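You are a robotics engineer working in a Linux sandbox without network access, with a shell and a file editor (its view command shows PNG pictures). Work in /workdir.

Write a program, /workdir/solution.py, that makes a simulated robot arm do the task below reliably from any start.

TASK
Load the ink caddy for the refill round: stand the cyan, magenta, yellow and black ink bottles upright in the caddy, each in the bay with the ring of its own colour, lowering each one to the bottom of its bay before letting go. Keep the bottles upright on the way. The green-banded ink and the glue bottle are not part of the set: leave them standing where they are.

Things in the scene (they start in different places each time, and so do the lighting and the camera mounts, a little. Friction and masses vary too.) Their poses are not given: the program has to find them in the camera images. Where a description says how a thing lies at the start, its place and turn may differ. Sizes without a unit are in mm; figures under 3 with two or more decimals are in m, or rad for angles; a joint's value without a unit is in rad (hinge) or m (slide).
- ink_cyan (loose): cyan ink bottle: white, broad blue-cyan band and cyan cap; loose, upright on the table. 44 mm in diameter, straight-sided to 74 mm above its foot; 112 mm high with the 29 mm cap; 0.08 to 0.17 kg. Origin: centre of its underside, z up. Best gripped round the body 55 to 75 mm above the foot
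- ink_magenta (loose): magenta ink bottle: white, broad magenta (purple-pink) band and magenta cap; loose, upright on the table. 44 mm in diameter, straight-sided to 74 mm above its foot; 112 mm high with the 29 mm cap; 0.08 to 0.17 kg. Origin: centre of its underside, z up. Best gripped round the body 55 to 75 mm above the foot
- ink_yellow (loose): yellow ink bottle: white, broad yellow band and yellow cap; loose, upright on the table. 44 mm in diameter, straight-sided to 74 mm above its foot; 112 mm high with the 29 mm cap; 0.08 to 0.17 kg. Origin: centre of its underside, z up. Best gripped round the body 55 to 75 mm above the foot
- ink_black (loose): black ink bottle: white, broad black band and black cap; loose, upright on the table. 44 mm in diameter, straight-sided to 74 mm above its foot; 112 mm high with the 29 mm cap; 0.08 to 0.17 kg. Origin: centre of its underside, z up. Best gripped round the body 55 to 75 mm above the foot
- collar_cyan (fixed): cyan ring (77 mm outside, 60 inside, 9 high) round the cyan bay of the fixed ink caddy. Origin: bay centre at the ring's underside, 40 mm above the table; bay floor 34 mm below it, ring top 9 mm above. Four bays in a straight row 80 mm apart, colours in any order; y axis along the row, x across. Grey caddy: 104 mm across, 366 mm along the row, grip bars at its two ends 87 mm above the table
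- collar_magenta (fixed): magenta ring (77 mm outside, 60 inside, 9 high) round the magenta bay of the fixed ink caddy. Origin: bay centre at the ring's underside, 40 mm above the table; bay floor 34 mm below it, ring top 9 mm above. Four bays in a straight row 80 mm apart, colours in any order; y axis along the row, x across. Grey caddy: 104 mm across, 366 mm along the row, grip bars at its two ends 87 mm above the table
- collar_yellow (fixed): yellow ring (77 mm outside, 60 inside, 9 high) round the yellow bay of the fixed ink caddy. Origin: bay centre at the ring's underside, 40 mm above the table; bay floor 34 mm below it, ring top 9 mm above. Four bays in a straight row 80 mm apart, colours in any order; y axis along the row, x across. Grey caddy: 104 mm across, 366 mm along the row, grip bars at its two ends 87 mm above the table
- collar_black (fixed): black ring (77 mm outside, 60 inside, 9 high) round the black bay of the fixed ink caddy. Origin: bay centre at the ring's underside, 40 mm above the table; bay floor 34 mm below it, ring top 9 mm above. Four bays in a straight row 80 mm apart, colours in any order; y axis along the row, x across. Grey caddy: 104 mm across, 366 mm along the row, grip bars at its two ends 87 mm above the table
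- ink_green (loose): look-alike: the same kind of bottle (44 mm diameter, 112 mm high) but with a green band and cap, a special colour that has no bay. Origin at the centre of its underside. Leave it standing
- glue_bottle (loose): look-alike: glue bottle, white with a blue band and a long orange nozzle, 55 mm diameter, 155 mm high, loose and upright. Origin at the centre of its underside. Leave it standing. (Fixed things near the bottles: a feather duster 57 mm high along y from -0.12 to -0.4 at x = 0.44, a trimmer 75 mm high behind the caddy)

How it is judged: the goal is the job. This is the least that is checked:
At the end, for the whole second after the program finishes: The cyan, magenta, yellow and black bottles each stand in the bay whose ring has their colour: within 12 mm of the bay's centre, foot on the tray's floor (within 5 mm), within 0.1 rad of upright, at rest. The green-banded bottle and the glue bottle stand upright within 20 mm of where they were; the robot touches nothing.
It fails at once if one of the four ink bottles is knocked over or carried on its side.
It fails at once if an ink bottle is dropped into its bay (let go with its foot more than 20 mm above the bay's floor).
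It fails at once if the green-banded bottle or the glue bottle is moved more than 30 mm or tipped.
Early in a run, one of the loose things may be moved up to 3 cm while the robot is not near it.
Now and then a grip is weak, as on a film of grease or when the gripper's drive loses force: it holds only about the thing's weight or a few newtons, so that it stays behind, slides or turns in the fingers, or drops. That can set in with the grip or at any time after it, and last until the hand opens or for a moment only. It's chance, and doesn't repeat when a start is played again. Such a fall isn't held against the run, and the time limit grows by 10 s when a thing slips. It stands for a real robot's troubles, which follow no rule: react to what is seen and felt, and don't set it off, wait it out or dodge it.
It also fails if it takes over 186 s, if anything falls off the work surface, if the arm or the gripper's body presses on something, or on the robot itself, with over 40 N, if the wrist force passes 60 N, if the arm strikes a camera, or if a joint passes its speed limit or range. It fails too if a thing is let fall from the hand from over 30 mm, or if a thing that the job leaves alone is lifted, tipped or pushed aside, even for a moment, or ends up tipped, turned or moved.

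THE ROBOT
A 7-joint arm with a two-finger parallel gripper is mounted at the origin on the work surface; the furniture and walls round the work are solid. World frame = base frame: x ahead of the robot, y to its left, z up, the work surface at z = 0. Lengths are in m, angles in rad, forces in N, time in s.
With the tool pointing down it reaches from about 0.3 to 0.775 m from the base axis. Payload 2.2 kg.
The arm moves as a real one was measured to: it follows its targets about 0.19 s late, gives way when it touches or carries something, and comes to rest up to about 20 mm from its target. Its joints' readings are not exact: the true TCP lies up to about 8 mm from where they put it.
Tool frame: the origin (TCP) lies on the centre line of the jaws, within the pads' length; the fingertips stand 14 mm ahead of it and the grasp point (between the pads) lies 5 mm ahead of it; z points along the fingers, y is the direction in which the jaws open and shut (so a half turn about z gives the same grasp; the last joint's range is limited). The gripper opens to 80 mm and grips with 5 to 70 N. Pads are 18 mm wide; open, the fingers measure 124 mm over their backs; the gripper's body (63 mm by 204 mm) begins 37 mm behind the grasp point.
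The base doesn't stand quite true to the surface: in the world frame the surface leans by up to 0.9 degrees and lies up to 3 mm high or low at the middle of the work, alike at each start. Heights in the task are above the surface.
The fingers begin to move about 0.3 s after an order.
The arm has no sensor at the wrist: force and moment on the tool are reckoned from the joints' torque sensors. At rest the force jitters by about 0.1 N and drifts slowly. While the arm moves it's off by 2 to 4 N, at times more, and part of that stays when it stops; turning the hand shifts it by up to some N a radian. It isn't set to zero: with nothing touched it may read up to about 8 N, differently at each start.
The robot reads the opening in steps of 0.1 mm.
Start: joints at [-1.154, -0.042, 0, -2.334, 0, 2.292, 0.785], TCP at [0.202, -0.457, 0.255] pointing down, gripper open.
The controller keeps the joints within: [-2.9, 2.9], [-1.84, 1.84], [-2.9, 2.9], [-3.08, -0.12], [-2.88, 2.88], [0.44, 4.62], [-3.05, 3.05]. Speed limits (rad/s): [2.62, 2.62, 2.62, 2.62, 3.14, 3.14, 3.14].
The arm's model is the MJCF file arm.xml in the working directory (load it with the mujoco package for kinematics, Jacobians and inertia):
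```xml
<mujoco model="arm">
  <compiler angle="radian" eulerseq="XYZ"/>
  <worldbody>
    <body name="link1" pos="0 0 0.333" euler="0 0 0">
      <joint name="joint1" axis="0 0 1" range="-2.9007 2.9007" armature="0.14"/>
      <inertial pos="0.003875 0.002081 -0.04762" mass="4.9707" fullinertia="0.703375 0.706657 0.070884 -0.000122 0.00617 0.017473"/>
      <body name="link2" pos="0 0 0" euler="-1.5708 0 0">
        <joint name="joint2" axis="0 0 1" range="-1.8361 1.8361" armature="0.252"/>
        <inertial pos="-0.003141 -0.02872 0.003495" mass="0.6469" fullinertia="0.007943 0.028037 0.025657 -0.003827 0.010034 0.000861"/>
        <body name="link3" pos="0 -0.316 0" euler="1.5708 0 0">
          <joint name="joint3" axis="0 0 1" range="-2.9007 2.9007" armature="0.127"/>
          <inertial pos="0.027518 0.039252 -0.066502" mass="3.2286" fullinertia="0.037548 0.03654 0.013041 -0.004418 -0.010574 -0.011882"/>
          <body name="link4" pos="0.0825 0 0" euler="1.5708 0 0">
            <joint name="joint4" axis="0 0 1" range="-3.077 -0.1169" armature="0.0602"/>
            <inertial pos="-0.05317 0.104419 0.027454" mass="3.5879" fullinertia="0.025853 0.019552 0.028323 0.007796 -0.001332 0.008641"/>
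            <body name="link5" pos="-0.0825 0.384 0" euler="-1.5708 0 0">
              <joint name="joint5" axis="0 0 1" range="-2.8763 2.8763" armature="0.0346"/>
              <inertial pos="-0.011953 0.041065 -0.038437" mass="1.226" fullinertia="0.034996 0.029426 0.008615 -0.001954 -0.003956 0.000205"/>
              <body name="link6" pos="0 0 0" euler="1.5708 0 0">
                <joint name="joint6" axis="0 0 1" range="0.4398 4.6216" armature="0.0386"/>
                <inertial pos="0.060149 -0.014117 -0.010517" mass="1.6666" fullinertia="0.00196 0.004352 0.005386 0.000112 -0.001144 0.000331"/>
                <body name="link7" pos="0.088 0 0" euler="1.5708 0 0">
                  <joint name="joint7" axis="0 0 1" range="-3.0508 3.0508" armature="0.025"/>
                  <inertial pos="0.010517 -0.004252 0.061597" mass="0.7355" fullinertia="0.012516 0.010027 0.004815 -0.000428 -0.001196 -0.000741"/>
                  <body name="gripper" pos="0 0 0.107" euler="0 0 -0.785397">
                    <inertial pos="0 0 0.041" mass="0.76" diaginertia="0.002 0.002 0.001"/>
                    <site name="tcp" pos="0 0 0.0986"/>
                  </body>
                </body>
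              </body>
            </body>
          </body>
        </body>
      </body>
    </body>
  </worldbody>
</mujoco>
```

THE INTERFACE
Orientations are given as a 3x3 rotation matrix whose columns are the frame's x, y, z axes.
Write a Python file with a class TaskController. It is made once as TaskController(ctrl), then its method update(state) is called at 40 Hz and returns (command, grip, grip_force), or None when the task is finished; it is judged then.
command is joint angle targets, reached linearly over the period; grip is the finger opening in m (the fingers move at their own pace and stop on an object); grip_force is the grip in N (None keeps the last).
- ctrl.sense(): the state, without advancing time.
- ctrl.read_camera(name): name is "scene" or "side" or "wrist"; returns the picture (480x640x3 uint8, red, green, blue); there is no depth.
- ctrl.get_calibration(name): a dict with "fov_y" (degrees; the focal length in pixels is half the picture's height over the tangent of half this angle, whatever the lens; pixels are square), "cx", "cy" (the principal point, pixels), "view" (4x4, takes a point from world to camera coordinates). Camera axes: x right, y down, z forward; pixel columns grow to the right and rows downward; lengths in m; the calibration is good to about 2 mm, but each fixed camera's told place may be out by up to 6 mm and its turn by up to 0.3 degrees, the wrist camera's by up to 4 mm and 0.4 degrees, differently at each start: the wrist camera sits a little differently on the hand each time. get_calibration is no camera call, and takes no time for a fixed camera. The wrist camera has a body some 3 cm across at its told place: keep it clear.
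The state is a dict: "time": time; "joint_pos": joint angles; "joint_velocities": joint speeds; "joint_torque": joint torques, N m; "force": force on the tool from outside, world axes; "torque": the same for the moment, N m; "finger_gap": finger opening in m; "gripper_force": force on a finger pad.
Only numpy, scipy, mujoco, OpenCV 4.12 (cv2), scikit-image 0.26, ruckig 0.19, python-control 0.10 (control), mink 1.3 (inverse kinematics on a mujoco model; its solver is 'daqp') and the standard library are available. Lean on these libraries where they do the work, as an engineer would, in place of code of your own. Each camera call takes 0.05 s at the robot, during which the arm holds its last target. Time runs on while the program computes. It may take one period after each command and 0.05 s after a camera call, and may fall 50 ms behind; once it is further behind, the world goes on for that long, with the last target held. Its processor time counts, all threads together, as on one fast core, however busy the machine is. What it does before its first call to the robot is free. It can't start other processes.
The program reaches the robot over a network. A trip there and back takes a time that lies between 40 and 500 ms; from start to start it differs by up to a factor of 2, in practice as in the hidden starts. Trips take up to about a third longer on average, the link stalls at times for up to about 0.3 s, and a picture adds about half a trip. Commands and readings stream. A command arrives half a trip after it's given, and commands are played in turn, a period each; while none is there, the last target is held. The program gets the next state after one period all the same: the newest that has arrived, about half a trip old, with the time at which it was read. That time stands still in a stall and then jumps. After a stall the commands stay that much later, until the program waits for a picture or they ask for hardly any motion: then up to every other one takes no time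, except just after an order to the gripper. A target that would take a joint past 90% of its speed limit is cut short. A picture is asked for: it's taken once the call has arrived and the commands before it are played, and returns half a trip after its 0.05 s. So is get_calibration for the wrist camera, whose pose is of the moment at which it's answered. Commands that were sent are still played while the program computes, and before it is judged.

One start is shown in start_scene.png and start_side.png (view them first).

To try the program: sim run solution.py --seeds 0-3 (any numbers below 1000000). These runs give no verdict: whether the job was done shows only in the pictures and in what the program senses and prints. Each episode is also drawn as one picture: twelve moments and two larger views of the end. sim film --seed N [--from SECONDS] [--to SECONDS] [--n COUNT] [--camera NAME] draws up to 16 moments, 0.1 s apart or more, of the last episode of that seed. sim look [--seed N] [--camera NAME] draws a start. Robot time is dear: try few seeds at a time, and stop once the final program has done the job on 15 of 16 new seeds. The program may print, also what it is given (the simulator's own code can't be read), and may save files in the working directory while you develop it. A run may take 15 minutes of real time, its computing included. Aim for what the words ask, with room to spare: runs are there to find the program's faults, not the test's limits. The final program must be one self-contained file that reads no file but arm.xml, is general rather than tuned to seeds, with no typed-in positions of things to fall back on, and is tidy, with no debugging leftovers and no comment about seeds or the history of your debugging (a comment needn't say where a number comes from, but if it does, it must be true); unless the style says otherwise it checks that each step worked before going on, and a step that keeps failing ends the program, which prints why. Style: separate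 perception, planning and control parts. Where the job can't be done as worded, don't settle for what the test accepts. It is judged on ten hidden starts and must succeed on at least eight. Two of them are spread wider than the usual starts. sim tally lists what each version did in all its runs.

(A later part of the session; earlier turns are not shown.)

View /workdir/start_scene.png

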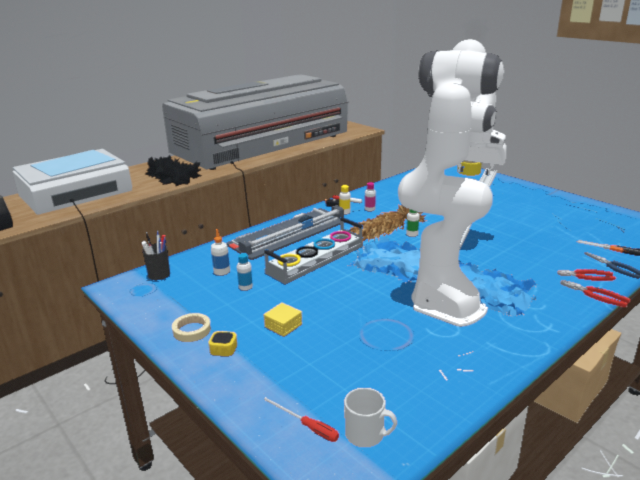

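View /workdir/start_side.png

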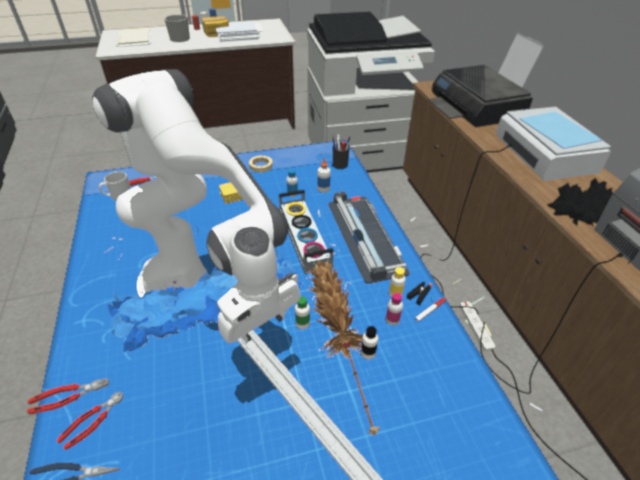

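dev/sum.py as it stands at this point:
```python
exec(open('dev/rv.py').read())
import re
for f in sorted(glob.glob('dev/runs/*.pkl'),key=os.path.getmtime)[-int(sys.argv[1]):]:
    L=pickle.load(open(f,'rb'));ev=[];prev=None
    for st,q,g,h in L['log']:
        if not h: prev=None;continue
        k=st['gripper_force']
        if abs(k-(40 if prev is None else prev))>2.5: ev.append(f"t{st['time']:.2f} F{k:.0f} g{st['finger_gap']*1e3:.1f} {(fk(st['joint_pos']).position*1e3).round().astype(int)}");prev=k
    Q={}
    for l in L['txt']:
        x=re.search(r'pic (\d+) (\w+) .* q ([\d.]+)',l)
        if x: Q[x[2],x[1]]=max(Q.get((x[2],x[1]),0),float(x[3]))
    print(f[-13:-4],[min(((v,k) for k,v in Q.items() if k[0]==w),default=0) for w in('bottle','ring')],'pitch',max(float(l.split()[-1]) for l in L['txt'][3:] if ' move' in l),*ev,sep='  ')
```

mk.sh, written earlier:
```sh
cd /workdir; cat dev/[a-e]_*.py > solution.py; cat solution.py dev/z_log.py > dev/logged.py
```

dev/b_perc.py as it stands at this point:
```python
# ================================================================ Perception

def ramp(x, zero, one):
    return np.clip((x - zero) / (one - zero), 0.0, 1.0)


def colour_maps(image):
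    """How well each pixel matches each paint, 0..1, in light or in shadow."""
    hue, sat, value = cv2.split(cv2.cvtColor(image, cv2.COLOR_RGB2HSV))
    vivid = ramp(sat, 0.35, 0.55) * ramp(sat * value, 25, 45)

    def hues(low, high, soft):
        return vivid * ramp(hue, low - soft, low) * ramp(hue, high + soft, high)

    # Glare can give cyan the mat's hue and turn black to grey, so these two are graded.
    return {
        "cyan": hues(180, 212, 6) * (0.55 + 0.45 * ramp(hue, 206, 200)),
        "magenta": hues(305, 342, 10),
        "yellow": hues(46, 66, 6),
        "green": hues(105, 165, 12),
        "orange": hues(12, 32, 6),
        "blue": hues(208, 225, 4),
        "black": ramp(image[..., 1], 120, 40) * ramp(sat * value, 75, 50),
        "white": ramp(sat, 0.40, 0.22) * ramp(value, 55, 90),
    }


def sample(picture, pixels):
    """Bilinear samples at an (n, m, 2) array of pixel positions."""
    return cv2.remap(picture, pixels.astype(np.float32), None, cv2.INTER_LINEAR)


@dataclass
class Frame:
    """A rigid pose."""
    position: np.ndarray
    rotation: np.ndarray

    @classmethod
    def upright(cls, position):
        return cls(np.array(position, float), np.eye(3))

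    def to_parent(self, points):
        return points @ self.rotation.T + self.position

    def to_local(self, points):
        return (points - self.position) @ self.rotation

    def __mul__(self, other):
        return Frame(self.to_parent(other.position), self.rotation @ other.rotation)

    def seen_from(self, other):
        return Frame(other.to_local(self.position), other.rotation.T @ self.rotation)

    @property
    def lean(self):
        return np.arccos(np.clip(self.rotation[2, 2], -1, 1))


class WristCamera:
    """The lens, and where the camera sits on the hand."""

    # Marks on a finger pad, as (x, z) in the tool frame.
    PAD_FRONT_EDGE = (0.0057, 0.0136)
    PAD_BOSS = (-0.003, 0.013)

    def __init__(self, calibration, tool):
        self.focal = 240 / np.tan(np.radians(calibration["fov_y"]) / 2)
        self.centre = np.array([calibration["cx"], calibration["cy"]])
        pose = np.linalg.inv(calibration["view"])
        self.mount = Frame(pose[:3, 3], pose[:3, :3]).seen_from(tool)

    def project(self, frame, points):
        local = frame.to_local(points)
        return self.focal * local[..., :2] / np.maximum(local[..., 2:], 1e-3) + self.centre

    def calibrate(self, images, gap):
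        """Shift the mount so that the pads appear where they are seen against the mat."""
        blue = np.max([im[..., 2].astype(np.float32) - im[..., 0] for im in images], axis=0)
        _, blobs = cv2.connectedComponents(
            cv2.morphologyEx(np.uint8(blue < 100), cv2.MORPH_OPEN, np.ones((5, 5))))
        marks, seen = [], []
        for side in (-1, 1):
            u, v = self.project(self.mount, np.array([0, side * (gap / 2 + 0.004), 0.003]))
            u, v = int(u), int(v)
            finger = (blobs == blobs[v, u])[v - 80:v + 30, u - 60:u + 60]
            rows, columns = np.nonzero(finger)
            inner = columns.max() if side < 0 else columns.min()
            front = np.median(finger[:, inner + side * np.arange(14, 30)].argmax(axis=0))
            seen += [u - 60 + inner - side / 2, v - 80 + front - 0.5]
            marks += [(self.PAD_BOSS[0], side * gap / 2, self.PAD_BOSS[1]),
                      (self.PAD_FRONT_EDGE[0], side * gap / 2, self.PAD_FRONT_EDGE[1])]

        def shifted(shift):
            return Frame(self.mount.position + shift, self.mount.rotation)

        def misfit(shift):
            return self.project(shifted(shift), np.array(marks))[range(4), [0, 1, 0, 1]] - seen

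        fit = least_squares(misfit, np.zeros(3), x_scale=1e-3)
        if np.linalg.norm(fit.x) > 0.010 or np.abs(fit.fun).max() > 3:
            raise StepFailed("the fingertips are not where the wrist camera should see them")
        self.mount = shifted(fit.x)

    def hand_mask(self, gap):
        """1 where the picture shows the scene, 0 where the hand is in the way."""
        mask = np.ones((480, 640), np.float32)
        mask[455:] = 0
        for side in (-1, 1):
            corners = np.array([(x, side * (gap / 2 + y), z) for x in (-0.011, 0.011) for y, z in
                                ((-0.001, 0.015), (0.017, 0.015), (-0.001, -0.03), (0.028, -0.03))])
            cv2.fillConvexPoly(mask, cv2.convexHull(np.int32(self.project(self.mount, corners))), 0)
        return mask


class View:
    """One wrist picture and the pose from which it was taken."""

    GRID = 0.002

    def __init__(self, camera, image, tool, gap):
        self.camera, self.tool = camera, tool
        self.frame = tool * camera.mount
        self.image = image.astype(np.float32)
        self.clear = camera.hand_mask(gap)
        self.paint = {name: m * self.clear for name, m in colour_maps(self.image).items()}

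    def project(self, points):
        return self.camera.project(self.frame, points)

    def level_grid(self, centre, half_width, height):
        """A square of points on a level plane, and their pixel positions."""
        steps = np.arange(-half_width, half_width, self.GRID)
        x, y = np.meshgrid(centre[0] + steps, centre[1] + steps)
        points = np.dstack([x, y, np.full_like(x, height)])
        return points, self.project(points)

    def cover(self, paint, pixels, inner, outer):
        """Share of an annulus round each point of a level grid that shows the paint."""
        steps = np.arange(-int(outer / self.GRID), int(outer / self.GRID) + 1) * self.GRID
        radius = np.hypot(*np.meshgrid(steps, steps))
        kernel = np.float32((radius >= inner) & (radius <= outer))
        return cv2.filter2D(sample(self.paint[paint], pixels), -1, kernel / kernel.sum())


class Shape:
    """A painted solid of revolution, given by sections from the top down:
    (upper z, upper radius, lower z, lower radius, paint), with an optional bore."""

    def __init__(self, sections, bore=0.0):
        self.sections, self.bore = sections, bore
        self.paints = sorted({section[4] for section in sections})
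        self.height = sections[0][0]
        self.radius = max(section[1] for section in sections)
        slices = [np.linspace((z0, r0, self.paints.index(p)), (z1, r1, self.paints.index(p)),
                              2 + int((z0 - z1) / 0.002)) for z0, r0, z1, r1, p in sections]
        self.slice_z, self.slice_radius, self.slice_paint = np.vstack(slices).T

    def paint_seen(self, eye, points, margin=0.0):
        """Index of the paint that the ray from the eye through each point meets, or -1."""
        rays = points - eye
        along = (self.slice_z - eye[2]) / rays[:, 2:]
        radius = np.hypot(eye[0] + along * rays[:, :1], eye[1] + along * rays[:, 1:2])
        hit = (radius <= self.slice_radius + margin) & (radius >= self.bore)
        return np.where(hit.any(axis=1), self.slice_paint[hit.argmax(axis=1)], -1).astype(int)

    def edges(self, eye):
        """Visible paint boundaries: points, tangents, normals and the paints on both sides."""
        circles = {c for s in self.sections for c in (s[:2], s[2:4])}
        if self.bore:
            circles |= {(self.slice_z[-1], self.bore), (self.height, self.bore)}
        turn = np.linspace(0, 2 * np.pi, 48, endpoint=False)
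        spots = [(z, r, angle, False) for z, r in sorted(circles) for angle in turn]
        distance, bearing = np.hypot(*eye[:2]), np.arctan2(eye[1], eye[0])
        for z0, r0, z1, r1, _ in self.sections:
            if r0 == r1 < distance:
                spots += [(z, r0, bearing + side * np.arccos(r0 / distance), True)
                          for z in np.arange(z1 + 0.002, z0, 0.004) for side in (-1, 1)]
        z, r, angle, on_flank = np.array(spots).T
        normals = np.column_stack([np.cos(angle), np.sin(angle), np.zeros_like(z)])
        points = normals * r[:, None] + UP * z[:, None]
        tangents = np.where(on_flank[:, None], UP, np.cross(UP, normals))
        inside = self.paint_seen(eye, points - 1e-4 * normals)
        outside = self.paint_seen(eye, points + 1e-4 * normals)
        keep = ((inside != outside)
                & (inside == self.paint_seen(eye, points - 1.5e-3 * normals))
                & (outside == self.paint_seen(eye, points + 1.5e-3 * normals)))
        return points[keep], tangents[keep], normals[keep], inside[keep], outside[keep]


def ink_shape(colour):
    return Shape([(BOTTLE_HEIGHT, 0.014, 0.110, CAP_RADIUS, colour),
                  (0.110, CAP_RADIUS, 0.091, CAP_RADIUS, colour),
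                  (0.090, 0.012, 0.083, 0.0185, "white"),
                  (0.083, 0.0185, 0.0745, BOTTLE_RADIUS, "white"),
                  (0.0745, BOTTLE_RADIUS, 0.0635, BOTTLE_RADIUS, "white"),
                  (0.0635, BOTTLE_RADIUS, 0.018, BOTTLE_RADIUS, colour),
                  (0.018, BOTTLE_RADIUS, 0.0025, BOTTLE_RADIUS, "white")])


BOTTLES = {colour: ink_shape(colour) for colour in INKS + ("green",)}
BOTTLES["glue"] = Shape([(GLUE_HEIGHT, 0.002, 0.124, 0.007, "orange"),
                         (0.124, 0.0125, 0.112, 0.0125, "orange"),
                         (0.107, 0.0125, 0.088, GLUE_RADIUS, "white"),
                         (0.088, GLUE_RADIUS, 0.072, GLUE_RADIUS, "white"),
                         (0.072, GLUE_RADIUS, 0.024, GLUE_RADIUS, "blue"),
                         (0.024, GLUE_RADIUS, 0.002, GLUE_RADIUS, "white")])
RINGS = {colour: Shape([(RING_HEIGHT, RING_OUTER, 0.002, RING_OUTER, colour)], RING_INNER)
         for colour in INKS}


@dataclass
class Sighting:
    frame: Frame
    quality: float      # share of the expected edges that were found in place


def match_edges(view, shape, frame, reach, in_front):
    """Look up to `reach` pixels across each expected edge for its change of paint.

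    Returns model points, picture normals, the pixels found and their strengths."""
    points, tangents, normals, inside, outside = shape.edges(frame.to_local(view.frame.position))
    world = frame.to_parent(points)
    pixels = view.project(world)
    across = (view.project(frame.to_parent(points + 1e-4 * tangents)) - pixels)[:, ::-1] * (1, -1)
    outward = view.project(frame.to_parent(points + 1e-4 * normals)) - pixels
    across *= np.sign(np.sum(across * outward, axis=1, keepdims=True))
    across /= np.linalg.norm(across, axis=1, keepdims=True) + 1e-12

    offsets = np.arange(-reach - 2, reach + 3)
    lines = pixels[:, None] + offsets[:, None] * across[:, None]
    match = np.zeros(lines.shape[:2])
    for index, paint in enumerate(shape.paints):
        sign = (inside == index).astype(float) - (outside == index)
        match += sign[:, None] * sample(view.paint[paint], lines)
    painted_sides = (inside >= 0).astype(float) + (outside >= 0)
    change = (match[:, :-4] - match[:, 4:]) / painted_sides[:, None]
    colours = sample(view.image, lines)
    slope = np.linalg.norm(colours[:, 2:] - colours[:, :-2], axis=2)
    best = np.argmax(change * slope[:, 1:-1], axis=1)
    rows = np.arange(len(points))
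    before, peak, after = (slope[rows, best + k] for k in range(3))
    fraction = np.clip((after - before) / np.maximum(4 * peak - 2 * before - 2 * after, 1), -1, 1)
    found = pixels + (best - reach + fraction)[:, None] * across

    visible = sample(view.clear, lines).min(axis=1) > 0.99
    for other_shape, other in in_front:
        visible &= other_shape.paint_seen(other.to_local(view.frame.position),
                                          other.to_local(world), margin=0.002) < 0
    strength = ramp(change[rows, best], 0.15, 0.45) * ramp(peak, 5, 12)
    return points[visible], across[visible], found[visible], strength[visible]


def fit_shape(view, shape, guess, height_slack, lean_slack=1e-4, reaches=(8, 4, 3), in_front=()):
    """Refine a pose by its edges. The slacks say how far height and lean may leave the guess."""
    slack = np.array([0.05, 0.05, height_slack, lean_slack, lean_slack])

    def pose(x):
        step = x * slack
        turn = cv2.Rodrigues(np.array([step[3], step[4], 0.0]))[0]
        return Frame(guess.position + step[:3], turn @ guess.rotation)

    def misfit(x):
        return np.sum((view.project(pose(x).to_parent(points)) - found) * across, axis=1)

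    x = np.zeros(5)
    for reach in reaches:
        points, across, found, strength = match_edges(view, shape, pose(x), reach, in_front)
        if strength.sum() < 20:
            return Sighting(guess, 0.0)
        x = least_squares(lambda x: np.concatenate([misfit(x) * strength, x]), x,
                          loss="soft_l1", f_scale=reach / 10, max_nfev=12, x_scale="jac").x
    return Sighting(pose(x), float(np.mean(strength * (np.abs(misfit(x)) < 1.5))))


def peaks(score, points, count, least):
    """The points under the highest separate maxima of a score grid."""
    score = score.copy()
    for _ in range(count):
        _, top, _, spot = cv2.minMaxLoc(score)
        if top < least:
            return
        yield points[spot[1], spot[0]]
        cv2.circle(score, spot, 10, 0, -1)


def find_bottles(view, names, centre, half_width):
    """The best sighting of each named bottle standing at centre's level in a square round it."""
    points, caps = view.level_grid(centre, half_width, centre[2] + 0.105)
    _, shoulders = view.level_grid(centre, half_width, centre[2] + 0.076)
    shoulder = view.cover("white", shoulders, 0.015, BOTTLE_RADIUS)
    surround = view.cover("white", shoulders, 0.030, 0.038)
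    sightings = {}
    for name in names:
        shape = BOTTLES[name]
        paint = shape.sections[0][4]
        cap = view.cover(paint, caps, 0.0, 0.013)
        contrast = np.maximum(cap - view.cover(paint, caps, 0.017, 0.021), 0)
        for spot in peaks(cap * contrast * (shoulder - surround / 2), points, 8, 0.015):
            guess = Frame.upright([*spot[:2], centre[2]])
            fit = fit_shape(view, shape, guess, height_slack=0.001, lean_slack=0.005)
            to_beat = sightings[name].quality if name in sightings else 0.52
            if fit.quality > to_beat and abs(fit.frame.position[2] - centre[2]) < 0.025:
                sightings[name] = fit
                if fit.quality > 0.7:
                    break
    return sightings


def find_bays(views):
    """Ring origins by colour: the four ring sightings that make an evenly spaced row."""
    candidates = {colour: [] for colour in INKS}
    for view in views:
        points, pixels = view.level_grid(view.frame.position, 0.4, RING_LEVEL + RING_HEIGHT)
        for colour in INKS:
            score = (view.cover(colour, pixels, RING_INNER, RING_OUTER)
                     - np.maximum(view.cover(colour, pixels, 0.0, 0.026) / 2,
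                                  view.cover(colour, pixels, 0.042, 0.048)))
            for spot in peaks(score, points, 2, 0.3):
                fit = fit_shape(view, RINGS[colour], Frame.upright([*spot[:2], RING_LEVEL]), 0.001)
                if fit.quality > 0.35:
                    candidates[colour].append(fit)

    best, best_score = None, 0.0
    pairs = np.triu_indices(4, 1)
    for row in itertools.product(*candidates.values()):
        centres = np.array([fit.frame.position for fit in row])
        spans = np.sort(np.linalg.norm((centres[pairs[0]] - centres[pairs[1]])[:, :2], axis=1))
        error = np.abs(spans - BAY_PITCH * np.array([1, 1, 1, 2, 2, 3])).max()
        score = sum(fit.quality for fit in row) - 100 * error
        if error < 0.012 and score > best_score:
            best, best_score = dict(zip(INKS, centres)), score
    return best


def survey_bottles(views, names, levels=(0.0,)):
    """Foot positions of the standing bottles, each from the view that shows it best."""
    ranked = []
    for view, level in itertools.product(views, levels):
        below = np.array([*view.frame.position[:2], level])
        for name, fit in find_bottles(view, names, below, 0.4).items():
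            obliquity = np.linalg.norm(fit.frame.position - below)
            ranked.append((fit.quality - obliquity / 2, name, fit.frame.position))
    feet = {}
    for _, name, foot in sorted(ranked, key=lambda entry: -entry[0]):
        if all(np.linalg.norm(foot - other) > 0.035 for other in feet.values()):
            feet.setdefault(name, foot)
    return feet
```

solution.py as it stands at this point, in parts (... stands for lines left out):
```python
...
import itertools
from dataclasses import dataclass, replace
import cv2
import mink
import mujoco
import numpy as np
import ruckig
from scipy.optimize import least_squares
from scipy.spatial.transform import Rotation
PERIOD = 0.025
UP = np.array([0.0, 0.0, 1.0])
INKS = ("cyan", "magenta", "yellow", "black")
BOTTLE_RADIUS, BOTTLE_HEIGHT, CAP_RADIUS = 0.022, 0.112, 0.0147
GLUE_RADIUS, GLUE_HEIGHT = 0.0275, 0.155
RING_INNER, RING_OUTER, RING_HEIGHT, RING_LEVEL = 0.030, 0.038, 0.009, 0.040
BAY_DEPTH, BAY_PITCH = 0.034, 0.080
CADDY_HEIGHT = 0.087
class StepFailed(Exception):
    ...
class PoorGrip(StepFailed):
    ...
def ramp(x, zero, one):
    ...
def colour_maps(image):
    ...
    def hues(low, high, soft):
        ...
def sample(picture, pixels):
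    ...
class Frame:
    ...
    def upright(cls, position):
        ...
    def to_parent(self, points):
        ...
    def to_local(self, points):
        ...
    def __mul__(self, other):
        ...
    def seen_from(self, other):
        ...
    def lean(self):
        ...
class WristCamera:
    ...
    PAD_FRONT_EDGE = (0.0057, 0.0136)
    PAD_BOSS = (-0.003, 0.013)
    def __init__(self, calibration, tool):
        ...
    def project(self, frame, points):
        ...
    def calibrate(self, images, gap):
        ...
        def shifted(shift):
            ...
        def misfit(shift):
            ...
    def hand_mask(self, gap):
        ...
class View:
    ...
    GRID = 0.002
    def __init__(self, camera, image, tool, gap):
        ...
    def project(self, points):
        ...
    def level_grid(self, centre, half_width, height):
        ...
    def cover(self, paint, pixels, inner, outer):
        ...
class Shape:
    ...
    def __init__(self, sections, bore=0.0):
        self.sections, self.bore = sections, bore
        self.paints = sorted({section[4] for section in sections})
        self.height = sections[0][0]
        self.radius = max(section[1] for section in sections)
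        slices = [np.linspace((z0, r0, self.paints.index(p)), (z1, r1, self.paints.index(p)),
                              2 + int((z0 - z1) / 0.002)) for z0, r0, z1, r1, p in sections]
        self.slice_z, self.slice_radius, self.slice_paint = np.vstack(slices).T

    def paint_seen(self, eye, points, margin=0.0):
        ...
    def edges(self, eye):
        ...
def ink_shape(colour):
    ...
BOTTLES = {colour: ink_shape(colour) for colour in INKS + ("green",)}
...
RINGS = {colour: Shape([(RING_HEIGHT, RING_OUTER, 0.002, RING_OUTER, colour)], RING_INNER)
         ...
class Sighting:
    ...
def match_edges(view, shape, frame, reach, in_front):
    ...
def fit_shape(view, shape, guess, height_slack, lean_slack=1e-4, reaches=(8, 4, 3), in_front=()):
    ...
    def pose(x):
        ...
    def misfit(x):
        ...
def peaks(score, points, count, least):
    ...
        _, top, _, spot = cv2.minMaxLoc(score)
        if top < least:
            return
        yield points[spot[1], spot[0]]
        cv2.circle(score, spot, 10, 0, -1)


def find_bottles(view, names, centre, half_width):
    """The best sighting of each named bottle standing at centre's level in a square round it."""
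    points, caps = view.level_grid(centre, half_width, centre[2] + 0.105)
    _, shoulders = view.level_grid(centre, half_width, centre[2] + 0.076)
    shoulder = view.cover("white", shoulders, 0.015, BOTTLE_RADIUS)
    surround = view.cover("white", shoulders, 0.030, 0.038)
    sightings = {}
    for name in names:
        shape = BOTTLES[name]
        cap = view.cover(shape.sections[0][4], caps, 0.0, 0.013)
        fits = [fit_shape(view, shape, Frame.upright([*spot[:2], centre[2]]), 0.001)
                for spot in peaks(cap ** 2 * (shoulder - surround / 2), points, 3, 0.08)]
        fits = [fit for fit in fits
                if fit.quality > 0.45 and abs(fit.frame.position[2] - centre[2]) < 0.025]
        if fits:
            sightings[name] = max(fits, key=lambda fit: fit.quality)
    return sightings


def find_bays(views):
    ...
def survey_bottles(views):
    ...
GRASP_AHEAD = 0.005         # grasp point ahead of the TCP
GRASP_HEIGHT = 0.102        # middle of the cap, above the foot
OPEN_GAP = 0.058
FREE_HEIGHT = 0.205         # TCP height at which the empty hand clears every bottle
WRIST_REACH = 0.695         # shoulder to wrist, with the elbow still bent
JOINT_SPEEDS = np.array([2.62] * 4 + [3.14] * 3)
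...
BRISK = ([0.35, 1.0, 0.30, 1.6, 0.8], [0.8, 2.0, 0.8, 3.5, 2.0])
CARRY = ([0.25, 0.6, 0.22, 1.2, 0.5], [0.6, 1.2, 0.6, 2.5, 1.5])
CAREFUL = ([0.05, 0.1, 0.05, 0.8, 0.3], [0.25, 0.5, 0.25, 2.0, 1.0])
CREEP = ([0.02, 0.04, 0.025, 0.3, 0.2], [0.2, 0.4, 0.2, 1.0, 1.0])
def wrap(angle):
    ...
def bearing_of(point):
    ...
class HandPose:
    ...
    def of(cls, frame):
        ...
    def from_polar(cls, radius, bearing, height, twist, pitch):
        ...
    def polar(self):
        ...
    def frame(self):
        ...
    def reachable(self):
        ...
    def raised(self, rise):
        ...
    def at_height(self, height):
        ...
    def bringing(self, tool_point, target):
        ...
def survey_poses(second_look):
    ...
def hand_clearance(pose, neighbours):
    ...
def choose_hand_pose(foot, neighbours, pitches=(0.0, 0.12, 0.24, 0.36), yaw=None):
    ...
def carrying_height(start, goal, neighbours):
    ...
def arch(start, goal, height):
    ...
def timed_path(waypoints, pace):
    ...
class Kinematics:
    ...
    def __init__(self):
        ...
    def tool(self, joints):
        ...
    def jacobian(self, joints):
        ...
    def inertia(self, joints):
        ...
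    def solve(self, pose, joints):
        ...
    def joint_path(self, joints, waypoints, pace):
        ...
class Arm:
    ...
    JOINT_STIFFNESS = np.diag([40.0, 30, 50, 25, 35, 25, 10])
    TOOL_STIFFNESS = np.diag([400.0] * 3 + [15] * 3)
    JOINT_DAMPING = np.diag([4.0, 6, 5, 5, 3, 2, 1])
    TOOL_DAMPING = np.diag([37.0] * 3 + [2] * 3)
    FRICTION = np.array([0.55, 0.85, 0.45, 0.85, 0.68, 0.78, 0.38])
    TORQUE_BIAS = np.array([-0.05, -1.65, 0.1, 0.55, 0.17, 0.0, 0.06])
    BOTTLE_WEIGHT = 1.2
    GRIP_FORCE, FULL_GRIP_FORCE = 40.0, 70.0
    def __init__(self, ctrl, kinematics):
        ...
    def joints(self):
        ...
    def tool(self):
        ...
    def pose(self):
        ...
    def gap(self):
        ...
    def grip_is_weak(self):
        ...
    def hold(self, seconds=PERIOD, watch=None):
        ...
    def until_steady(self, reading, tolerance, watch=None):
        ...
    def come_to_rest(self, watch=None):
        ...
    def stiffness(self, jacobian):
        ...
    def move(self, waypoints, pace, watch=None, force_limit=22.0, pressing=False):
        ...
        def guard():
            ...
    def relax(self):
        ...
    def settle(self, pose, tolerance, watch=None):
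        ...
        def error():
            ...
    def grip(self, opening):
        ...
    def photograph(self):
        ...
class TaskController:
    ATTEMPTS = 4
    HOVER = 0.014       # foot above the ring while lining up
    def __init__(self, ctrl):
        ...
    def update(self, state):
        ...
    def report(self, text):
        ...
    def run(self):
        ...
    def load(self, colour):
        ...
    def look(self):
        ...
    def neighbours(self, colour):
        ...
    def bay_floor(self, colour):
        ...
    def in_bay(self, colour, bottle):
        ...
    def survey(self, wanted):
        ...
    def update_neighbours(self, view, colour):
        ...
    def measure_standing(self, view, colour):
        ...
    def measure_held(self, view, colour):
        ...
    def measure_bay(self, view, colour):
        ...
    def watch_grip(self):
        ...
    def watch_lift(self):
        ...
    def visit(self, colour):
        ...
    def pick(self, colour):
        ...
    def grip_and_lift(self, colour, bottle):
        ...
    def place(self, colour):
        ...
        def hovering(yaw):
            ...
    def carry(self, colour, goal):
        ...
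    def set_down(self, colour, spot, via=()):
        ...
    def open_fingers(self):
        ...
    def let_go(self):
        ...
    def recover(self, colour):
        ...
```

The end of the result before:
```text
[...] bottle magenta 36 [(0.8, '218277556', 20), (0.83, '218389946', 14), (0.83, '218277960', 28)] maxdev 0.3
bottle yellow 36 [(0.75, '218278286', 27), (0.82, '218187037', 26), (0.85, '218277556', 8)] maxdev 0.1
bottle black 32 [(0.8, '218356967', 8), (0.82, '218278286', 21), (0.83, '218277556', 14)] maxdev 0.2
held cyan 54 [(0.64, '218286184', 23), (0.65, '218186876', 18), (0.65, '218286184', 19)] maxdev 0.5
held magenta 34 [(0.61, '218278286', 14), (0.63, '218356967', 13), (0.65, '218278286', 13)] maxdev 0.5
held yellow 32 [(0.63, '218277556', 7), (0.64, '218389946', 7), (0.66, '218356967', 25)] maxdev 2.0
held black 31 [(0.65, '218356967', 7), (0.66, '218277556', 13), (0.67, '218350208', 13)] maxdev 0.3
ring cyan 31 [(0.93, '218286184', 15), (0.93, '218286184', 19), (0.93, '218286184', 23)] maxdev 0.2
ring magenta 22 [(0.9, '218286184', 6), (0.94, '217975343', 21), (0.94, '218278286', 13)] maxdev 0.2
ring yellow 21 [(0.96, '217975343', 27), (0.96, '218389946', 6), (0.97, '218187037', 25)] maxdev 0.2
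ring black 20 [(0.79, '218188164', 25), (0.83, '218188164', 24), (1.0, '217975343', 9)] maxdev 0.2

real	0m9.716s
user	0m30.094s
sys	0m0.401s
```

```bash
cd /workdir; python3 - <<'E'
exec(open('dev/ed.py').read())
ed('b','def find_bottles(','''def cap_paint(view, bottle):
    """The cap paint seen where this bottle's cap should be, or None."""
    spots = np.array([[(x, y, 0.110) for x in (-0.007, 0, 0.007) for y in (-0.007, 0, 0.007)]])
    pixels = view.project(bottle.to_parent(spots))
    match, paint = max((sample(view.paint[shape.top_paint], pixels).mean(), shape.top_paint)
                       for shape in BOTTLES.values())
    return paint if match > 0.35 else None


def find_bottles(''',
'        paint = shape.sections[0][4]\n','        paint = shape.top_paint\n',
'self.height = sections[0][0]','self.height, self.top_paint = sections[0][0], sections[0][4]',
'            if fit.quality > to_beat and abs(fit.frame.position[2] - centre[2]) < 0.025:','''            if (fit.quality > to_beat and abs(fit.frame.position[2] - centre[2]) < 0.025
                    and fit.frame.lean < 0.12 and cap_paint(view, fit.frame) == paint):''',
'else 0.52','else 0.55')
E
sh dev/mk.sh; OMP_NUM_THREADS=1 python3 dev/reg.py | head -21; sim run dev/logged.py --seeds 9,14,15 | grep -v drawn;  python3 dev/sum.py 3
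```

```text
217975343 6 bays FP:yellow[ 623.2 -312.4    7.5]0.99 minq cyan 0.82 MOVED yellow [10.7 33.4  5.2]
218186456 6 bays minq cyan 0.80
218186876 6 bays minq cyan 0.68 MOVED cyan [-6.7 18.8  5.9]
218187037 6 bays minq cyan 0.72 MOVED magenta [21.3 -8.9  3.1]
218188164 6 bays minq cyan 0.81 MOVED black [25.8 13.8  9.3]
218277556 6 bays minq cyan 0.72 MOVED cyan [19.7  9.3  7.2]
218277960 6 bays minq cyan 0.88
218278286 6 bays minq glue 0.96
218286184 6 bays minq magenta 0.73
218347291 6 bays minq glue 0.83
218350208 6 bays minq cyan 0.73 MOVED magenta [22.7 11.7  3.5]
218356967 6 bays minq cyan 0.84
218389946 6 bays minq cyan 0.67
rough cyan 56 [(0.73, '218278286', 9), (0.76, '218286184', 20), (0.77, '218286184', 12)] maxdev 0.0
rough magenta 36 [(0.8, '218277556', 20), (0.83, '218277960', 28), (0.83, '218278286', 15)] maxdev 0.0
rough yellow 36 [(0.75, '218278286', 27), (0.81, '218187037', 26), (0.85, '218277556', 8)] maxdev 0.0
rough black 32 [(0.8, '218356967', 8), (0.81, '218277556', 14), (0.82, '218278286', 21)] maxdev 0.0
bottle cyan 56 [(0.74, '218278286', 9), (0.75, '218286184', 20), (0.77, '218286184', 16)] maxdev 0.9
bottle magenta 36 [(0.8, '218277556', 20), (0.83, '218389946', 14), (0.83, '218277960', 28)] maxdev 0.3
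bottle yellow 36 [(0.75, '218278286', 27), (0.82, '218187037', 26), (0.85, '218277556', 8)] maxdev 0.1
bottle black 32 [(0.8, '218356967', 8), (0.82, '218278286', 21), (0.83, '218277556', 14)] maxdev 0.2
seed 9: ran (100.53 s, 3.63 s of it while the program computed)
  peaks (forces smoothed over 0.04 s; joint_speed as a share of its limit): {'wrist_N': 5.26, 'joint_speed': 0.42}
  printed:
    [ 30.0 s] magenta stands in its bay, 3.5 mm off centre
    [ 52.9 s] cyan stands in its bay, 2.5 mm off centre
    [ 75.8 s] yellow stands in its bay, 2.4 mm off centre
    [ 99.0 s] black stands in its bay, 4.0 mm off centre
    [ 99.0 s] done: all four bottles were seen standing in their bays
    dev/runs/r218714814 [ 78.7   1.8 -79. ]
seed 14: ran (108.2 s, 3.75 s of it while the program computed)
  peaks (forces smoothed over 0.04 s; joint_speed as a share of its limit): {'wrist_N': 6.41, 'joint_speed': 0.49}
  printed:
    [ 17.2 s] cyan: the grip has lost force; gripping again
    [ 37.7 s] cyan stands in its bay, 2.5 mm off centre
    [ 60.6 s] yellow stands in its bay, 2.6 mm off centre
    [ 82.9 s] magenta stands in its bay, 2.5 mm off centre
    [106.7 s] black stands in its bay, 3.4 mm off centre
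    [106.7 s] done: all four bottles were seen standing in their bays
    dev/runs/r218718293 [ 80.3   2.5 -79.4]
seed 15: ran (111.04 s, 3.7 s of it while the program computed)
  peaks (forces smoothed over 0.04 s; joint_speed as a share of its limit): {'wrist_N': 5.36, 'joint_speed': 0.45}
  printed:
    [ 32.8 s] yellow stands in its bay, 2.6 mm off centre
    [ 55.8 s] magenta stands in its bay, 3.3 mm off centre
    [ 78.6 s] cyan stands in its bay, 1.7 mm off centre
    [ 88.7 s] black: the bottle slid 5 mm in the fingers; gripping again
    [109.5 s] black stands in its bay, 2.4 mm off centre
    [109.5 s] done: all four bottles were seen standing in their bays
    dev/runs/r218721168 [ 77.4   7.  -77.6]
3 run
218714814  [(0.63, ('bottle', '12')), (0.91, ('ring', '12'))]  pitch  0.0
218718293  [(0.66, ('bottle', '14')), (0.96, ('ring', '13'))]  pitch  0.0  t17.19 F30 g28.5 [496 527 115]  t17.22 F16 g28.8 [496 527 116]  t17.24 F12 g28.8 [496 527 116]  t17.59 F40 g28.2 [496 527 121]
218721168  [(0.63, ('bottle', '12')), (0.94, ('ring', '13'))]  pitch  0.0  t41.00 F37 g28.5 [536 335 115]
```

```bash
cd /workdir; grep -B7 -A9 "slid 5" dev/runs/r218721168.txt | cut -c1-150; cat dev/logged.py - > dev/inject.py <<'E'

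WRIST_REACH=0.60
_T2=TaskController;_done=set();_weak=[False]
Arm.grip_is_weak=property(lambda s:_weak[0] or s.state['gripper_force']<34)
class TaskController(_T2):
    n=0
    def load(s,c):
        s.n+=1;s.c=c
        yield from super().load(c)
    def update(s,st):
        _weak[0]=False
        if s.held is not None and s.n not in _done:
            foot=(s.arm.tool*s.held).position
            if s.n==1 and foot[2]-s.feet[s.c][2]>.03: _weak[0]=True;_done.add(1)
            if s.n in(2,4) and np.linalg.norm(foot-s.bay_floor(s.c))<.007: _done.add(s.n);s.fake=st['time']+1.5
            if s.n==3 and foot[2]-s.feet[s.c][2]>.002: _done.add(3);s.fake=st['time']+1.5
        if st['time']<getattr(s,'fake',0) and s.held is not None: s.arm.__class__=_Lost
        else: s.arm.__class__=Arm
        return super().update(st)
class _Lost(Arm): gap=0.0
E
sim run dev/inject.py --seeds 0,3; python3 dev/sum.py 2; grep -v "fit pic" $(ls -t dev/runs/*.txt | head -1) | cut -c1-150
```

```text
81.4-83.3 move [ 285.  -358.6  150. ] err [-0.7  1.3  0.2] [ 0.7  0.5 -2.6] dF [-1.  -2.6  1.3] gap 58.0 0.0 tw -0.00 p 0.00
    fit pic 21 bottle black [ 286.3 -357.7    7.4] d [-0. -0.  0.] lean [4.  6.9] q 1.00 cap in tool [ 1.3 -2.1 38.7]
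83.8-85.8 move [ 286.7 -357.   116.4] err [0.5 0.2 0. ] [3.1 2.1 2. ] dF [ 0.9  0.6 -1.2] gap 58.0 0.0 tw -0.01 p 0.00
86.9-88.2 move [ 287.2 -356.8  126.5] err [ 0.9 -0.6 -0.3] [-3.2 -2.8  0.7] dF [ 0.2 -0.5 -3.9] gap 28.1 40.0 tw -0.01 p -0.00
    fit pic 22 bottle black [ 288.8 -357.6   12. ] d [ 1.4  1.  -5.2] lean [-6.4  1.5] q 0.99 cap in tool [ 0.1 -0.  10.2]
    fit pic 22 bottle black [ 288.8 -357.6   12. ] d [1.4 1.  1.8] lean [-6.4  1.6] q 0.99 cap in tool [ 0.1 -0.  10.2]
    fit pic 22 bottle black [ 288.8 -357.6   12. ] d [1.4 1.  8.8] lean [-6.4  1.6] q 0.99 cap in tool [ 0.1 -0.  10.2]
black: the bottle slid 5 mm in the fingers; gripping again
89.3-90.6 move [ 285.5 -357.4  114.7] err [ 1.9 -0.4  7.5] [-4.9 -4.  -1.6] dF [-1.1  1.1  7.1] gap 28.1 40.0 tw -0.00 p 0.00
    fit pic 23 bottle black [ 288.4 -358.2    7.7] d [-0. -0. -0.] lean [2.4 6.4] q 0.99 cap in tool [ 0.5 -1.1 10.6]
92.3-93.7 move [ 288.7 -357.5  116.7] err [-0.3  0.7  0.3] [2.  1.6 0.9] dF [-0.1  0.4  0.1] gap 58.0 0.0 tw -0.01 p 0.00
94.8-96.1 move [ 288.4 -356.9  127. ] err [ 0.4 -0.5 -0.2] [-2.2 -1.7 -0. ] dF [-0.  -0.4 -2.2] gap 28.4 40.0 tw -0.01 p -0.00
    fit pic 24 bottle black [ 289.1 -358.9   17.5] d [0.1 0.1 0. ] lean [1.8 8.4] q 0.98 cap in tool [0.7 0.  5.3]
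    fit pic 24 bottle black [ 289.1 -358.9   17.5] d [0.1 0.1 7. ] lean [1.8 8.4] q 0.98 cap in tool [0.7 0.  5.3]
    fit pic 24 bottle black [ 289.1 -358.9   17.5] d [ 0.1  0.1 14. ] lean [1.7 8.4] q 0.98 cap in tool [0.7 0.  5.3]
96.6-101.8 move [487.6  79.7 181.2] err [-2.  -1.1 -0.7] [-0.6  1.8 -2.7] dF [-4.3 -0.2  3. ] gap 28.4 40.0 tw 0.75 p 0.00
    fit pic 25 bottle black [486.2  78.7  71.2] d [-0.6 -0.5 -0.1] lean [-1.2  5.6] q 0.71 cap in tool [ 0.8 -0.1  5.4]
seed 0: ran (19.97 s, 1.5 s of it while the program computed)
  peaks (forces smoothed over 0.04 s; joint_speed as a share of its limit): {'wrist_N': 1.88, 'joint_speed': 0.37}
  printed:
    [  7.4 s] magenta: no hand pose is within reach and clear of the other bottles
    [ 11.4 s] magenta: no hand pose is within reach and clear of the other bottles
    [ 13.7 s] magenta: no hand pose is within reach and clear of the other bottles
    [ 16.0 s] magenta: no hand pose is within reach and clear of the other bottles
    [ 18.3 s] stopped, job not done: the magenta bottle was not loaded in 4 attempts
    dev/runs/r218774379 [ 80.7   2.  -78.7]
seed 3: ran (185.37 s, 8.62 s of it while the program computed)
  peaks (forces smoothed over 0.04 s; joint_speed as a share of its limit): {'wrist_N': 4.74, 'joint_speed': 0.39}
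  printed:
    [ 17.6 s] yellow: the grip has lost force
    [ 46.6 s] yellow stands in its bay, 3.7 mm off centre
    [ 64.7 s] black: the bottle slipped out of the fingers
    [ 77.8 s] black stands in its bay, 3.8 mm off centre
    [ 86.6 s] cyan: the bottle slipped out of the fingers
    [120.0 s] cyan stands in its bay, 2.7 mm off centre
    [138.3 s] magenta: the bottle slipped out of the fingers
    [150.8 s] magenta: the bottle is not seen where it should stand
    [162.7 s] magenta: the bottle is not seen where it should stand
    [174.6 s] magenta: the bottle is not seen where it should stand
    [183.2 s] stopped, job not done: the magenta bottle was not loaded in 4 attempts
    dev/runs/r218871357 [ 78.    3.4 -78.3]
seed 0 drawn, picture: /workdir/pics/film_24_0.png
seed 3 drawn, picture: /workdir/pics/film_24_3.png
2 run
218774379  [0, 0]  pitch  0.32
218871357  [(0.68, ('bottle', '35')), (0.99, ('ring', '11'))]  pitch  0.32
0.1-1.8 move [ 406.  -308.6  450. ] err [-1.1  0.9 -0.5] [ 2.2  3.1 -0. ] dF [-2.3 -1.5 -3. ] gap 80.0 0.0 tw 0.00 p 0.32
2.2-4.0 move [510.   0. 450.] err [-0.5 -0.5 -2.7] [-0.2  7.6 -1. ] dF [-1.3  0.8 -0.3] gap 80.0 0.0 tw 0.00 p 0.32
4.3-6.1 move [420.9 288.  450. ] err [-0.3 -0.9  0.2] [-0.5  0.4 -1.2] dF [ 2.8 -0.7  1. ] gap 80.0 0.0 tw 0.00 p 0.32
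6.4-10.0 move [586.8 367.1 205. ] err [-1.3 -1.5 -1.7] [-3.2  5.8 -1.5] dF [-2.5 -0.1  1. ] gap 58.0 0.0 tw 0.30 p 0.24
10.3-12.1 move [581.9 371.5 150.8] err [ 0.2 -1.4 -0.1] [-0.4 -0.6 -1.4] dF [-0.3  0.4 -1.6] gap 58.0 0.0 tw 0.29 p 0.24
12.5-14.5 move [580.4 373.8 117.3] err [-0.4 -0.7 -0.2] [-2.1  4.3 -0.2] dF [0.4 0.9 1.1] gap 58.0 0.0 tw 0.29 p 0.24
15.5-16.5 move [580.1 373.2 127.2] err [ 1.6  1.2 -0.2] [ 4.1 -7.   3.3] dF [-0.5 -1.5 -1.5] gap 28.4 40.0 tw 0.29 p 0.24
yellow: the grip has lost force
18.9-22.4 move [579.8 372.1 121.9] err [-1.1 -2.3 -0.1] [-3.4  5.5 -2.1] dF [-2.1  2.8  0.6] gap 28.4 40.0 tw 0.29 p 0.24
22.4-23.6 move [579.8 372.1 109.9] err [-0.5 -1.3  7.2] [-0.4  3.2 -1.8] dF [ 0.5 -0.4  3.4] gap 28.4 40.0 tw 0.29 p 0.24
24.7-26.1 move [579.2 370.8 205. ] err [ 1.3  1.9 -0.9] [0.3 1.4 3.1] dF [-1.6 -1.  -1.5] gap 58.0 0.0 tw 0.29 p 0.24
26.1-27.0 move [581.3 372.7 205. ] err [-1.1 -0.1 -0.5] [-0.6  2.6 -3.1] dF [ 0.2 -0.4 -0. ] gap 58.0 0.0 tw 0.30 p 0.24
27.4-29.0 move [580.9 369.2 151.2] err [-0.9 -3.2  0.1] [-2.2  0.6 -2.2] dF [0.8 1.3 0.8] gap 58.0 0.0 tw 0.30 p 0.24
29.4-31.4 move [579.5 371.4 117.2] err [-0.4 -1.  -0.3] [-2.4  4.5 -0.3] dF [-1.2 -0.3  1.5] gap 58.0 0.0 tw 0.30 p 0.24
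32.4-33.5 move [579.2 370.5 127. ] err [ 1.6  1.2 -0.2] [ 4.  -6.9  3.3] dF [ 0.5  1.2 -1.7] gap 28.4 40.0 tw 0.30 p 0.24
33.9-38.1 move [422.9 252.7 181.2] err [-2.7 -0.4 -0. ] [-1.   2.6  2.6] dF [-1.  -1.1 -0.4] gap 28.4 40.0 tw -0.00 p 0.24
38.5-39.7 move [419.5 259.3 177.4] err [ 0.8 -1.3  0. ] [-3.6  3.7 -0.1] dF [0.8 0.2 1.4] gap 28.4 40.0 tw -0.02 p 0.24
40.1-42.5 move [419.9 259.7 125.7] err [-0.  -0.5  0.1] [-2.   2.8  0.6] dF [-0.1 -0.8 -0.9] gap 28.4 40.0 tw -0.02 p 0.24
42.5-43.7 move [419.9 259.7 113.7] err [1.5 0.9 7.5] [ 3.4 -5.9  0.9] dF [-1.7 -0.9  5.2] gap 28.4 40.0 tw -0.02 p 0.24
44.7-46.2 move [421.4 260.6 205. ] err [ 2.4 -0.   1.4] [-1.4  0.7 -2.9] dF [ 1.1  0.5 -1.9] gap 58.0 0.0 tw -0.02 p 0.25
yellow stands in its bay, 3.7 mm off centre
46.6-49.0 move [ 548.3 -322.9  205. ] err [-0.6 -0.8 -0.2] [-0.4  1.6 -1.8] dF [1.2 2.3 2.2] gap 58.0 0.0 tw 0.00 p 0.00
49.4-51.1 move [ 548.1 -319.3  151.4] err [-0.9  0.9 -0.3] [0.7 0.3 3.3] dF [ 0.8 -0.7 -0.5] gap 58.0 0.0 tw -0.01 p 0.00
51.5-53.4 move [ 548.8 -316.3  118. ] err [0.2 0.5 0.1] [0.9 0.6 0.9] dF [-0.7 -0.5  0.2] gap 58.0 0.0 tw -0.01 p 0.00
54.3-55.5 move [ 549.  -315.8  128.1] err [ 0.8 -0.3 -1.8] [-1.4 -3.4  0.3] dF [-0.7 -0.4 -3.3] gap 28.5 40.0 tw -0.01 p -0.00
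55.9-60.5 move [450.7 103.8 184.4] err [-2.  -1.  -0.3] [-0.4  1.4  2.3] dF [0.2 0.4 1.1] gap 28.5 40.0 tw -0.00 p 0.00
60.8-62.2 move [455.6 100.5 176.5] err [-0.5  0.8 -0.1] [-1.1  4.5 -3.5] dF [0.8 0.7 0.1] gap 28.5 40.0 tw 0.01 p 0.00
black: the bottle slipped out of the fingers
66.3-67.9 move [455.5 101.  205. ] err [2.4 0.6 1.5] [ 0.5 -2.1  0. ] dF [-0.5  0.5 -2. ] gap 58.0 0.0 tw 0.00 p -0.00
67.9-69.9 move [ 406.  -308.6  450. ] err [-0.3  1.6 -0. ] [-0.6  0.1  4.8] dF [3.1 1.2 0.7] gap 58.0 0.0 tw 0.00 p 0.32
70.2-72.0 move [510.   0. 450.] err [ 0.6  0.2 -2.2] [-1.8  4.3  0.5] dF [-2.8 -0.4  1.1] gap 58.0 0.0 tw 0.00 p 0.32
72.4-74.2 move [420.9 288.  450. ] err [ 0.1 -0.5  1.1] [ 0.4 -2.5 -0.5] dF [ 0.2 -0.4 -1.8] gap 58.0 0.0 tw 0.00 p 0.32
74.5-77.4 move [463.6  90.8 205. ] err [-2.1 -0.7 -0.4] [ 0.   0.4 -0. ] dF [0.5 1.1 2. ] gap 58.0 0.0 tw 0.00 p 0.00
black stands in its bay, 3.8 mm off centre
77.8-80.3 move [ 288.  -355.2  205. ] err [0.1 1.1 0.7] [-1.4 -1.4  2.3] dF [ 2.  -0.4 -2. ] gap 58.0 0.0 tw 0.00 p 0.00
80.7-82.6 move [ 271.2 -354.8  151.8] err [-0.6  1.4  0.3] [ 0.4  0.4 -2.8] dF [-1.5 -0.9  2.1] gap 58.0 0.0 tw 0.03 p 0.00
82.9-85.1 move [ 271.9 -352.   116.9] err [-0.1 -0.3  0.3] [1.3 0.8 0.7] dF [0.8 1.1 1.1] gap 58.0 0.0 tw 0.03 p 0.00
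cyan: the bottle slipped out of the fingers
88.2-89.8 move [ 272.6 -352.8  205. ] err [ 1.5 -1.7  1.9] [-1.3 -0.7  0.5] dF [ 0.3 -0.5 -0.3] gap 58.0 0.0 tw 0.03 p 0.00
89.8-91.5 move [ 406.  -308.6  450. ] err [-0.6  1.5 -0.7] [-0.9  0.5  3.2] dF [-0.5 -0.9 -0.7] gap 58.0 0.0 tw 0.00 p 0.32
91.9-93.7 move [510.   0. 450.] err [ 0.8 -0.3 -1.8] [-1.   4.8  0.4] dF [-2.2  0.9 -0.2] gap 58.0 0.0 tw 0.00 p 0.32
94.1-95.8 move [420.9 288.  450. ] err [-1.4 -1.6 -0.2] [-0.1 -1.7 -0.1] dF [ 1.6 -0.3  1.8] gap 58.0 0.0 tw 0.00 p 0.32
96.1-99.7 move [ 272.3 -353.5  205. ] err [-0.6  1.4  0.7] [ 0.2 -0.7  1.7] dF [1.  2.4 1.4] gap 58.0 0.0 tw 0.00 p 0.00
100.1-101.9 move [ 275.6 -353.9  151. ] err [0.1 1.5 0.2] [-0.  -0.   1.8] dF [ 1.  -0.4 -0.3] gap 58.0 0.0 tw -0.00 p 0.00
102.2-104.3 move [ 276.7 -351.   116.9] err [-0.4 -0.4  0.4] [1.  0.6 0.8] dF [-0.  -0.6  0.8] gap 58.0 0.0 tw -0.01 p 0.00
105.2-106.4 move [ 276.4 -351.4  127.3] err [ 0.6 -0.6  0.2] [-2.7 -2.2  0.2] dF [-0.9 -0.5 -2.7] gap 28.4 40.0 tw -0.01 p -0.00
106.8-112.3 move [440.5 177.  185.8] err [-1.4 -1.9  0.1] [ 1.  1. -4.] dF [-1.   0.8 -0.3] gap 28.4 40.0 tw 0.60 p 0.00
112.7-115.6 move [439.1 177.  124.7] err [-0.5  0.6  0.8] [-0.6 -0.   4.5] dF [ 1.4 -0.3  0.6] gap 28.4 40.0 tw 0.60 p 0.00
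115.6-116.8 move [439.1 177.  112.7] err [0.4 1.1 8.4] [ 1.2 -1.9  2.7] dF [-3.7  0.5  5.9] gap 28.4 40.0 tw 0.60 p 0.00
117.9-119.6 move [439.6 178.1 205. ] err [2.2 1.1 1.6] [ 0.3 -0.9  0.4] dF [-0.1 -0.8 -3.2] gap 58.0 0.0 tw 0.60 p 0.01
cyan stands in its bay, 2.7 mm off centre
120.0-122.5 move [ 466.  -452.2  205. ] err [-0.2  0.2 -0.2] [-4.8  6.6  5.2] dF [2.7 2.1 1.8] gap 58.0 0.0 tw 0.00 p 0.00
122.9-124.5 move [ 464.6 -454.3  153.3] err [-1.4  0.2 -0.3] [ 1.8 -1.  -5.7] dF [ 0.5 -1.5  0.9] gap 58.0 0.0 tw 0.01 p 0.00
124.9-126.8 move [ 465.2 -451.   119.4] err [0.9 1.2 0. ] [ 2.1 -0.7  4. ] dF [ 0.3 -2.7  1.2] gap 58.0 0.0 tw 0.00 p 0.00
127.8-129.0 move [ 466.1 -449.8  129.4] err [ 1.  -0.2 -1.5] [-1.3 -4.   0.8] dF [-0.6  1.8 -3.8] gap 28.5 39.9 tw 0.01 p -0.00
129.3-134.1 move [470.5  24.3 187.3] err [-2.3  0.5 -0.3] [-0.5  2.4  3.1] dF [-1.4  1.9  0.6] gap 28.5 39.9 tw -0.76 p 0.00
134.4-135.8 move [472.1  24.1 177.3] err [-0.4 -0.6 -0.1] [-0.6  4.8 -0.1] dF [-0.3 -0.5 -0.2] gap 28.5 39.9 tw -0.76 p 0.00
magenta: the bottle slipped out of the fingers
139.8-141.3 move [472.1  23.6 205. ] err [2.3 0.1 1.4] [ 0.1 -1.  -0.1] dF [ 1.3 -0.  -1.2] gap 58.0 0.0 tw -0.76 p 0.00
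141.3-143.3 move [ 406.  -308.6  450. ] err [-0.8  0.6 -2.6] [ 3.8  6.2 -1.1] dF [-1.   0.2 -2. ] gap 58.0 0.0 tw 0.00 p 0.32
143.6-145.4 move [510.   0. 450.] err [-1.  -0.3 -0.4] [ 1.1  1.3 -3.1] dF [-2.2 -0.5  2.6] gap 58.0 0.0 tw 0.00 p 0.32
145.8-147.6 move [420.9 288.  450. ] err [ 0.3 -1.1 -2.4] [-8.7  0.6 -0.7] dF [ 0.6  0.  -0.1] gap 58.0 0.0 tw 0.00 p 0.32
147.9-150.5 move [479.2  16.  205. ] err [-1.8 -0.9 -0. ] [-0.2  0.6  2. ] dF [2.5 0.9 0.8] gap 58.0 0.0 tw -0.60 p 0.00
magenta: the bottle is not seen where it should stand
152.4-153.0 move [477.4  15.1 205. ] err [-0.   0.2 -0. ] [-0.4  0.2  0.5] dF [-0.3  0.2 -0.2] gap 58.0 0.0 tw -0.60 p -0.00
153.0-154.9 move [ 406.  -308.6  450. ] err [-0.6  0.5 -2.3] [ 3.7  6.  -1.2] dF [ 0.5  0.2 -1.8] gap 58.0 0.0 tw 0.00 p 0.32
155.3-157.1 move [510.   0. 450.] err [-0.9 -0.2 -0.2] [ 0.8  1.5 -1.8] dF [-1.4 -1.8 -0.1] gap 58.0 0.0 tw 0.00 p 0.32
157.4-159.2 move [420.9 288.  450. ] err [ 0.2 -0.9 -2.3] [-8.9  0.8 -2.9] dF [0.8 1.  1.8] gap 58.0 0.0 tw 0.00 p 0.32
159.6-162.3 move [479.4  16.  205. ] err [-1.9 -1.2 -0.2] [-0.2  0.7  2.4] dF [ 0.8  1.  -1.3] gap 58.0 0.0 tw -0.60 p 0.00
magenta: the bottle is not seen where it should stand
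164.2-164.9 move [477.5  14.9 205. ] err [-0.   0.4 -0.2] [-0.4  0.2  0.8] dF [-0.  -0.2  0.2] gap 58.0 0.0 tw -0.60 p -0.00
164.9-166.9 move [ 406.  -308.6  450. ] err [-0.6  0.6 -2.2] [ 3.6  6.  -1.2] dF [-0.8  0.2 -1.4] gap 58.0 0.0 tw 0.00 p 0.32
167.3-169.1 move [510.   0. 450.] err [-0.9 -0.6 -0.2] [ 1.4  1.6 -0.6] dF [-1.2 -2.2 -0.1] gap 58.0 0.0 tw 0.00 p 0.32
169.5-171.3 move [420.9 288.  450. ] err [-0.5 -0.3 -1.9] [-6.9  1.  -9.8] dF [ 1.6 -1.1  0.6] gap 58.0 0.0 tw 0.00 p 0.32
171.7-174.2 move [479.5  16.1 205. ] err [-1.8 -0.7 -0.1] [-0.1  0.7  3.3] dF [0.3 2.2 1.2] gap 58.0 0.0 tw -0.60 p 0.00
magenta: the bottle is not seen where it should stand
176.0-176.7 move [477.6  15.4 205. ] err [ 0.   0.  -0.1] [-0.3  0.2  0. ] dF [-0. -0. -0.] gap 58.0 0.0 tw -0.60 p -0.00
176.7-178.6 move [ 406.  -308.6  450. ] err [-0.7  0.4 -2.2] [ 3.8  5.9 -1.2] dF [ 0.1  0.9 -0.6] gap 58.0 0.0 tw 0.00 p 0.32
178.9-180.8 move [510.   0. 450.] err [-0.8  0.  -0.3] [-0.3  1.8  6.1] dF [-1.6  0.9  0.4] gap 58.0 0.0 tw 0.00 p 0.32
181.2-182.9 move [420.9 288.  450. ] err [-0.4 -0.2 -2.1] [-7.7  1.1  0.6] dF [-0.8 -3.2  0.2] gap 58.0 0.0 tw 0.00 p 0.32
stopped, job not done: the magenta bottle was not loaded in 4 attempts
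```

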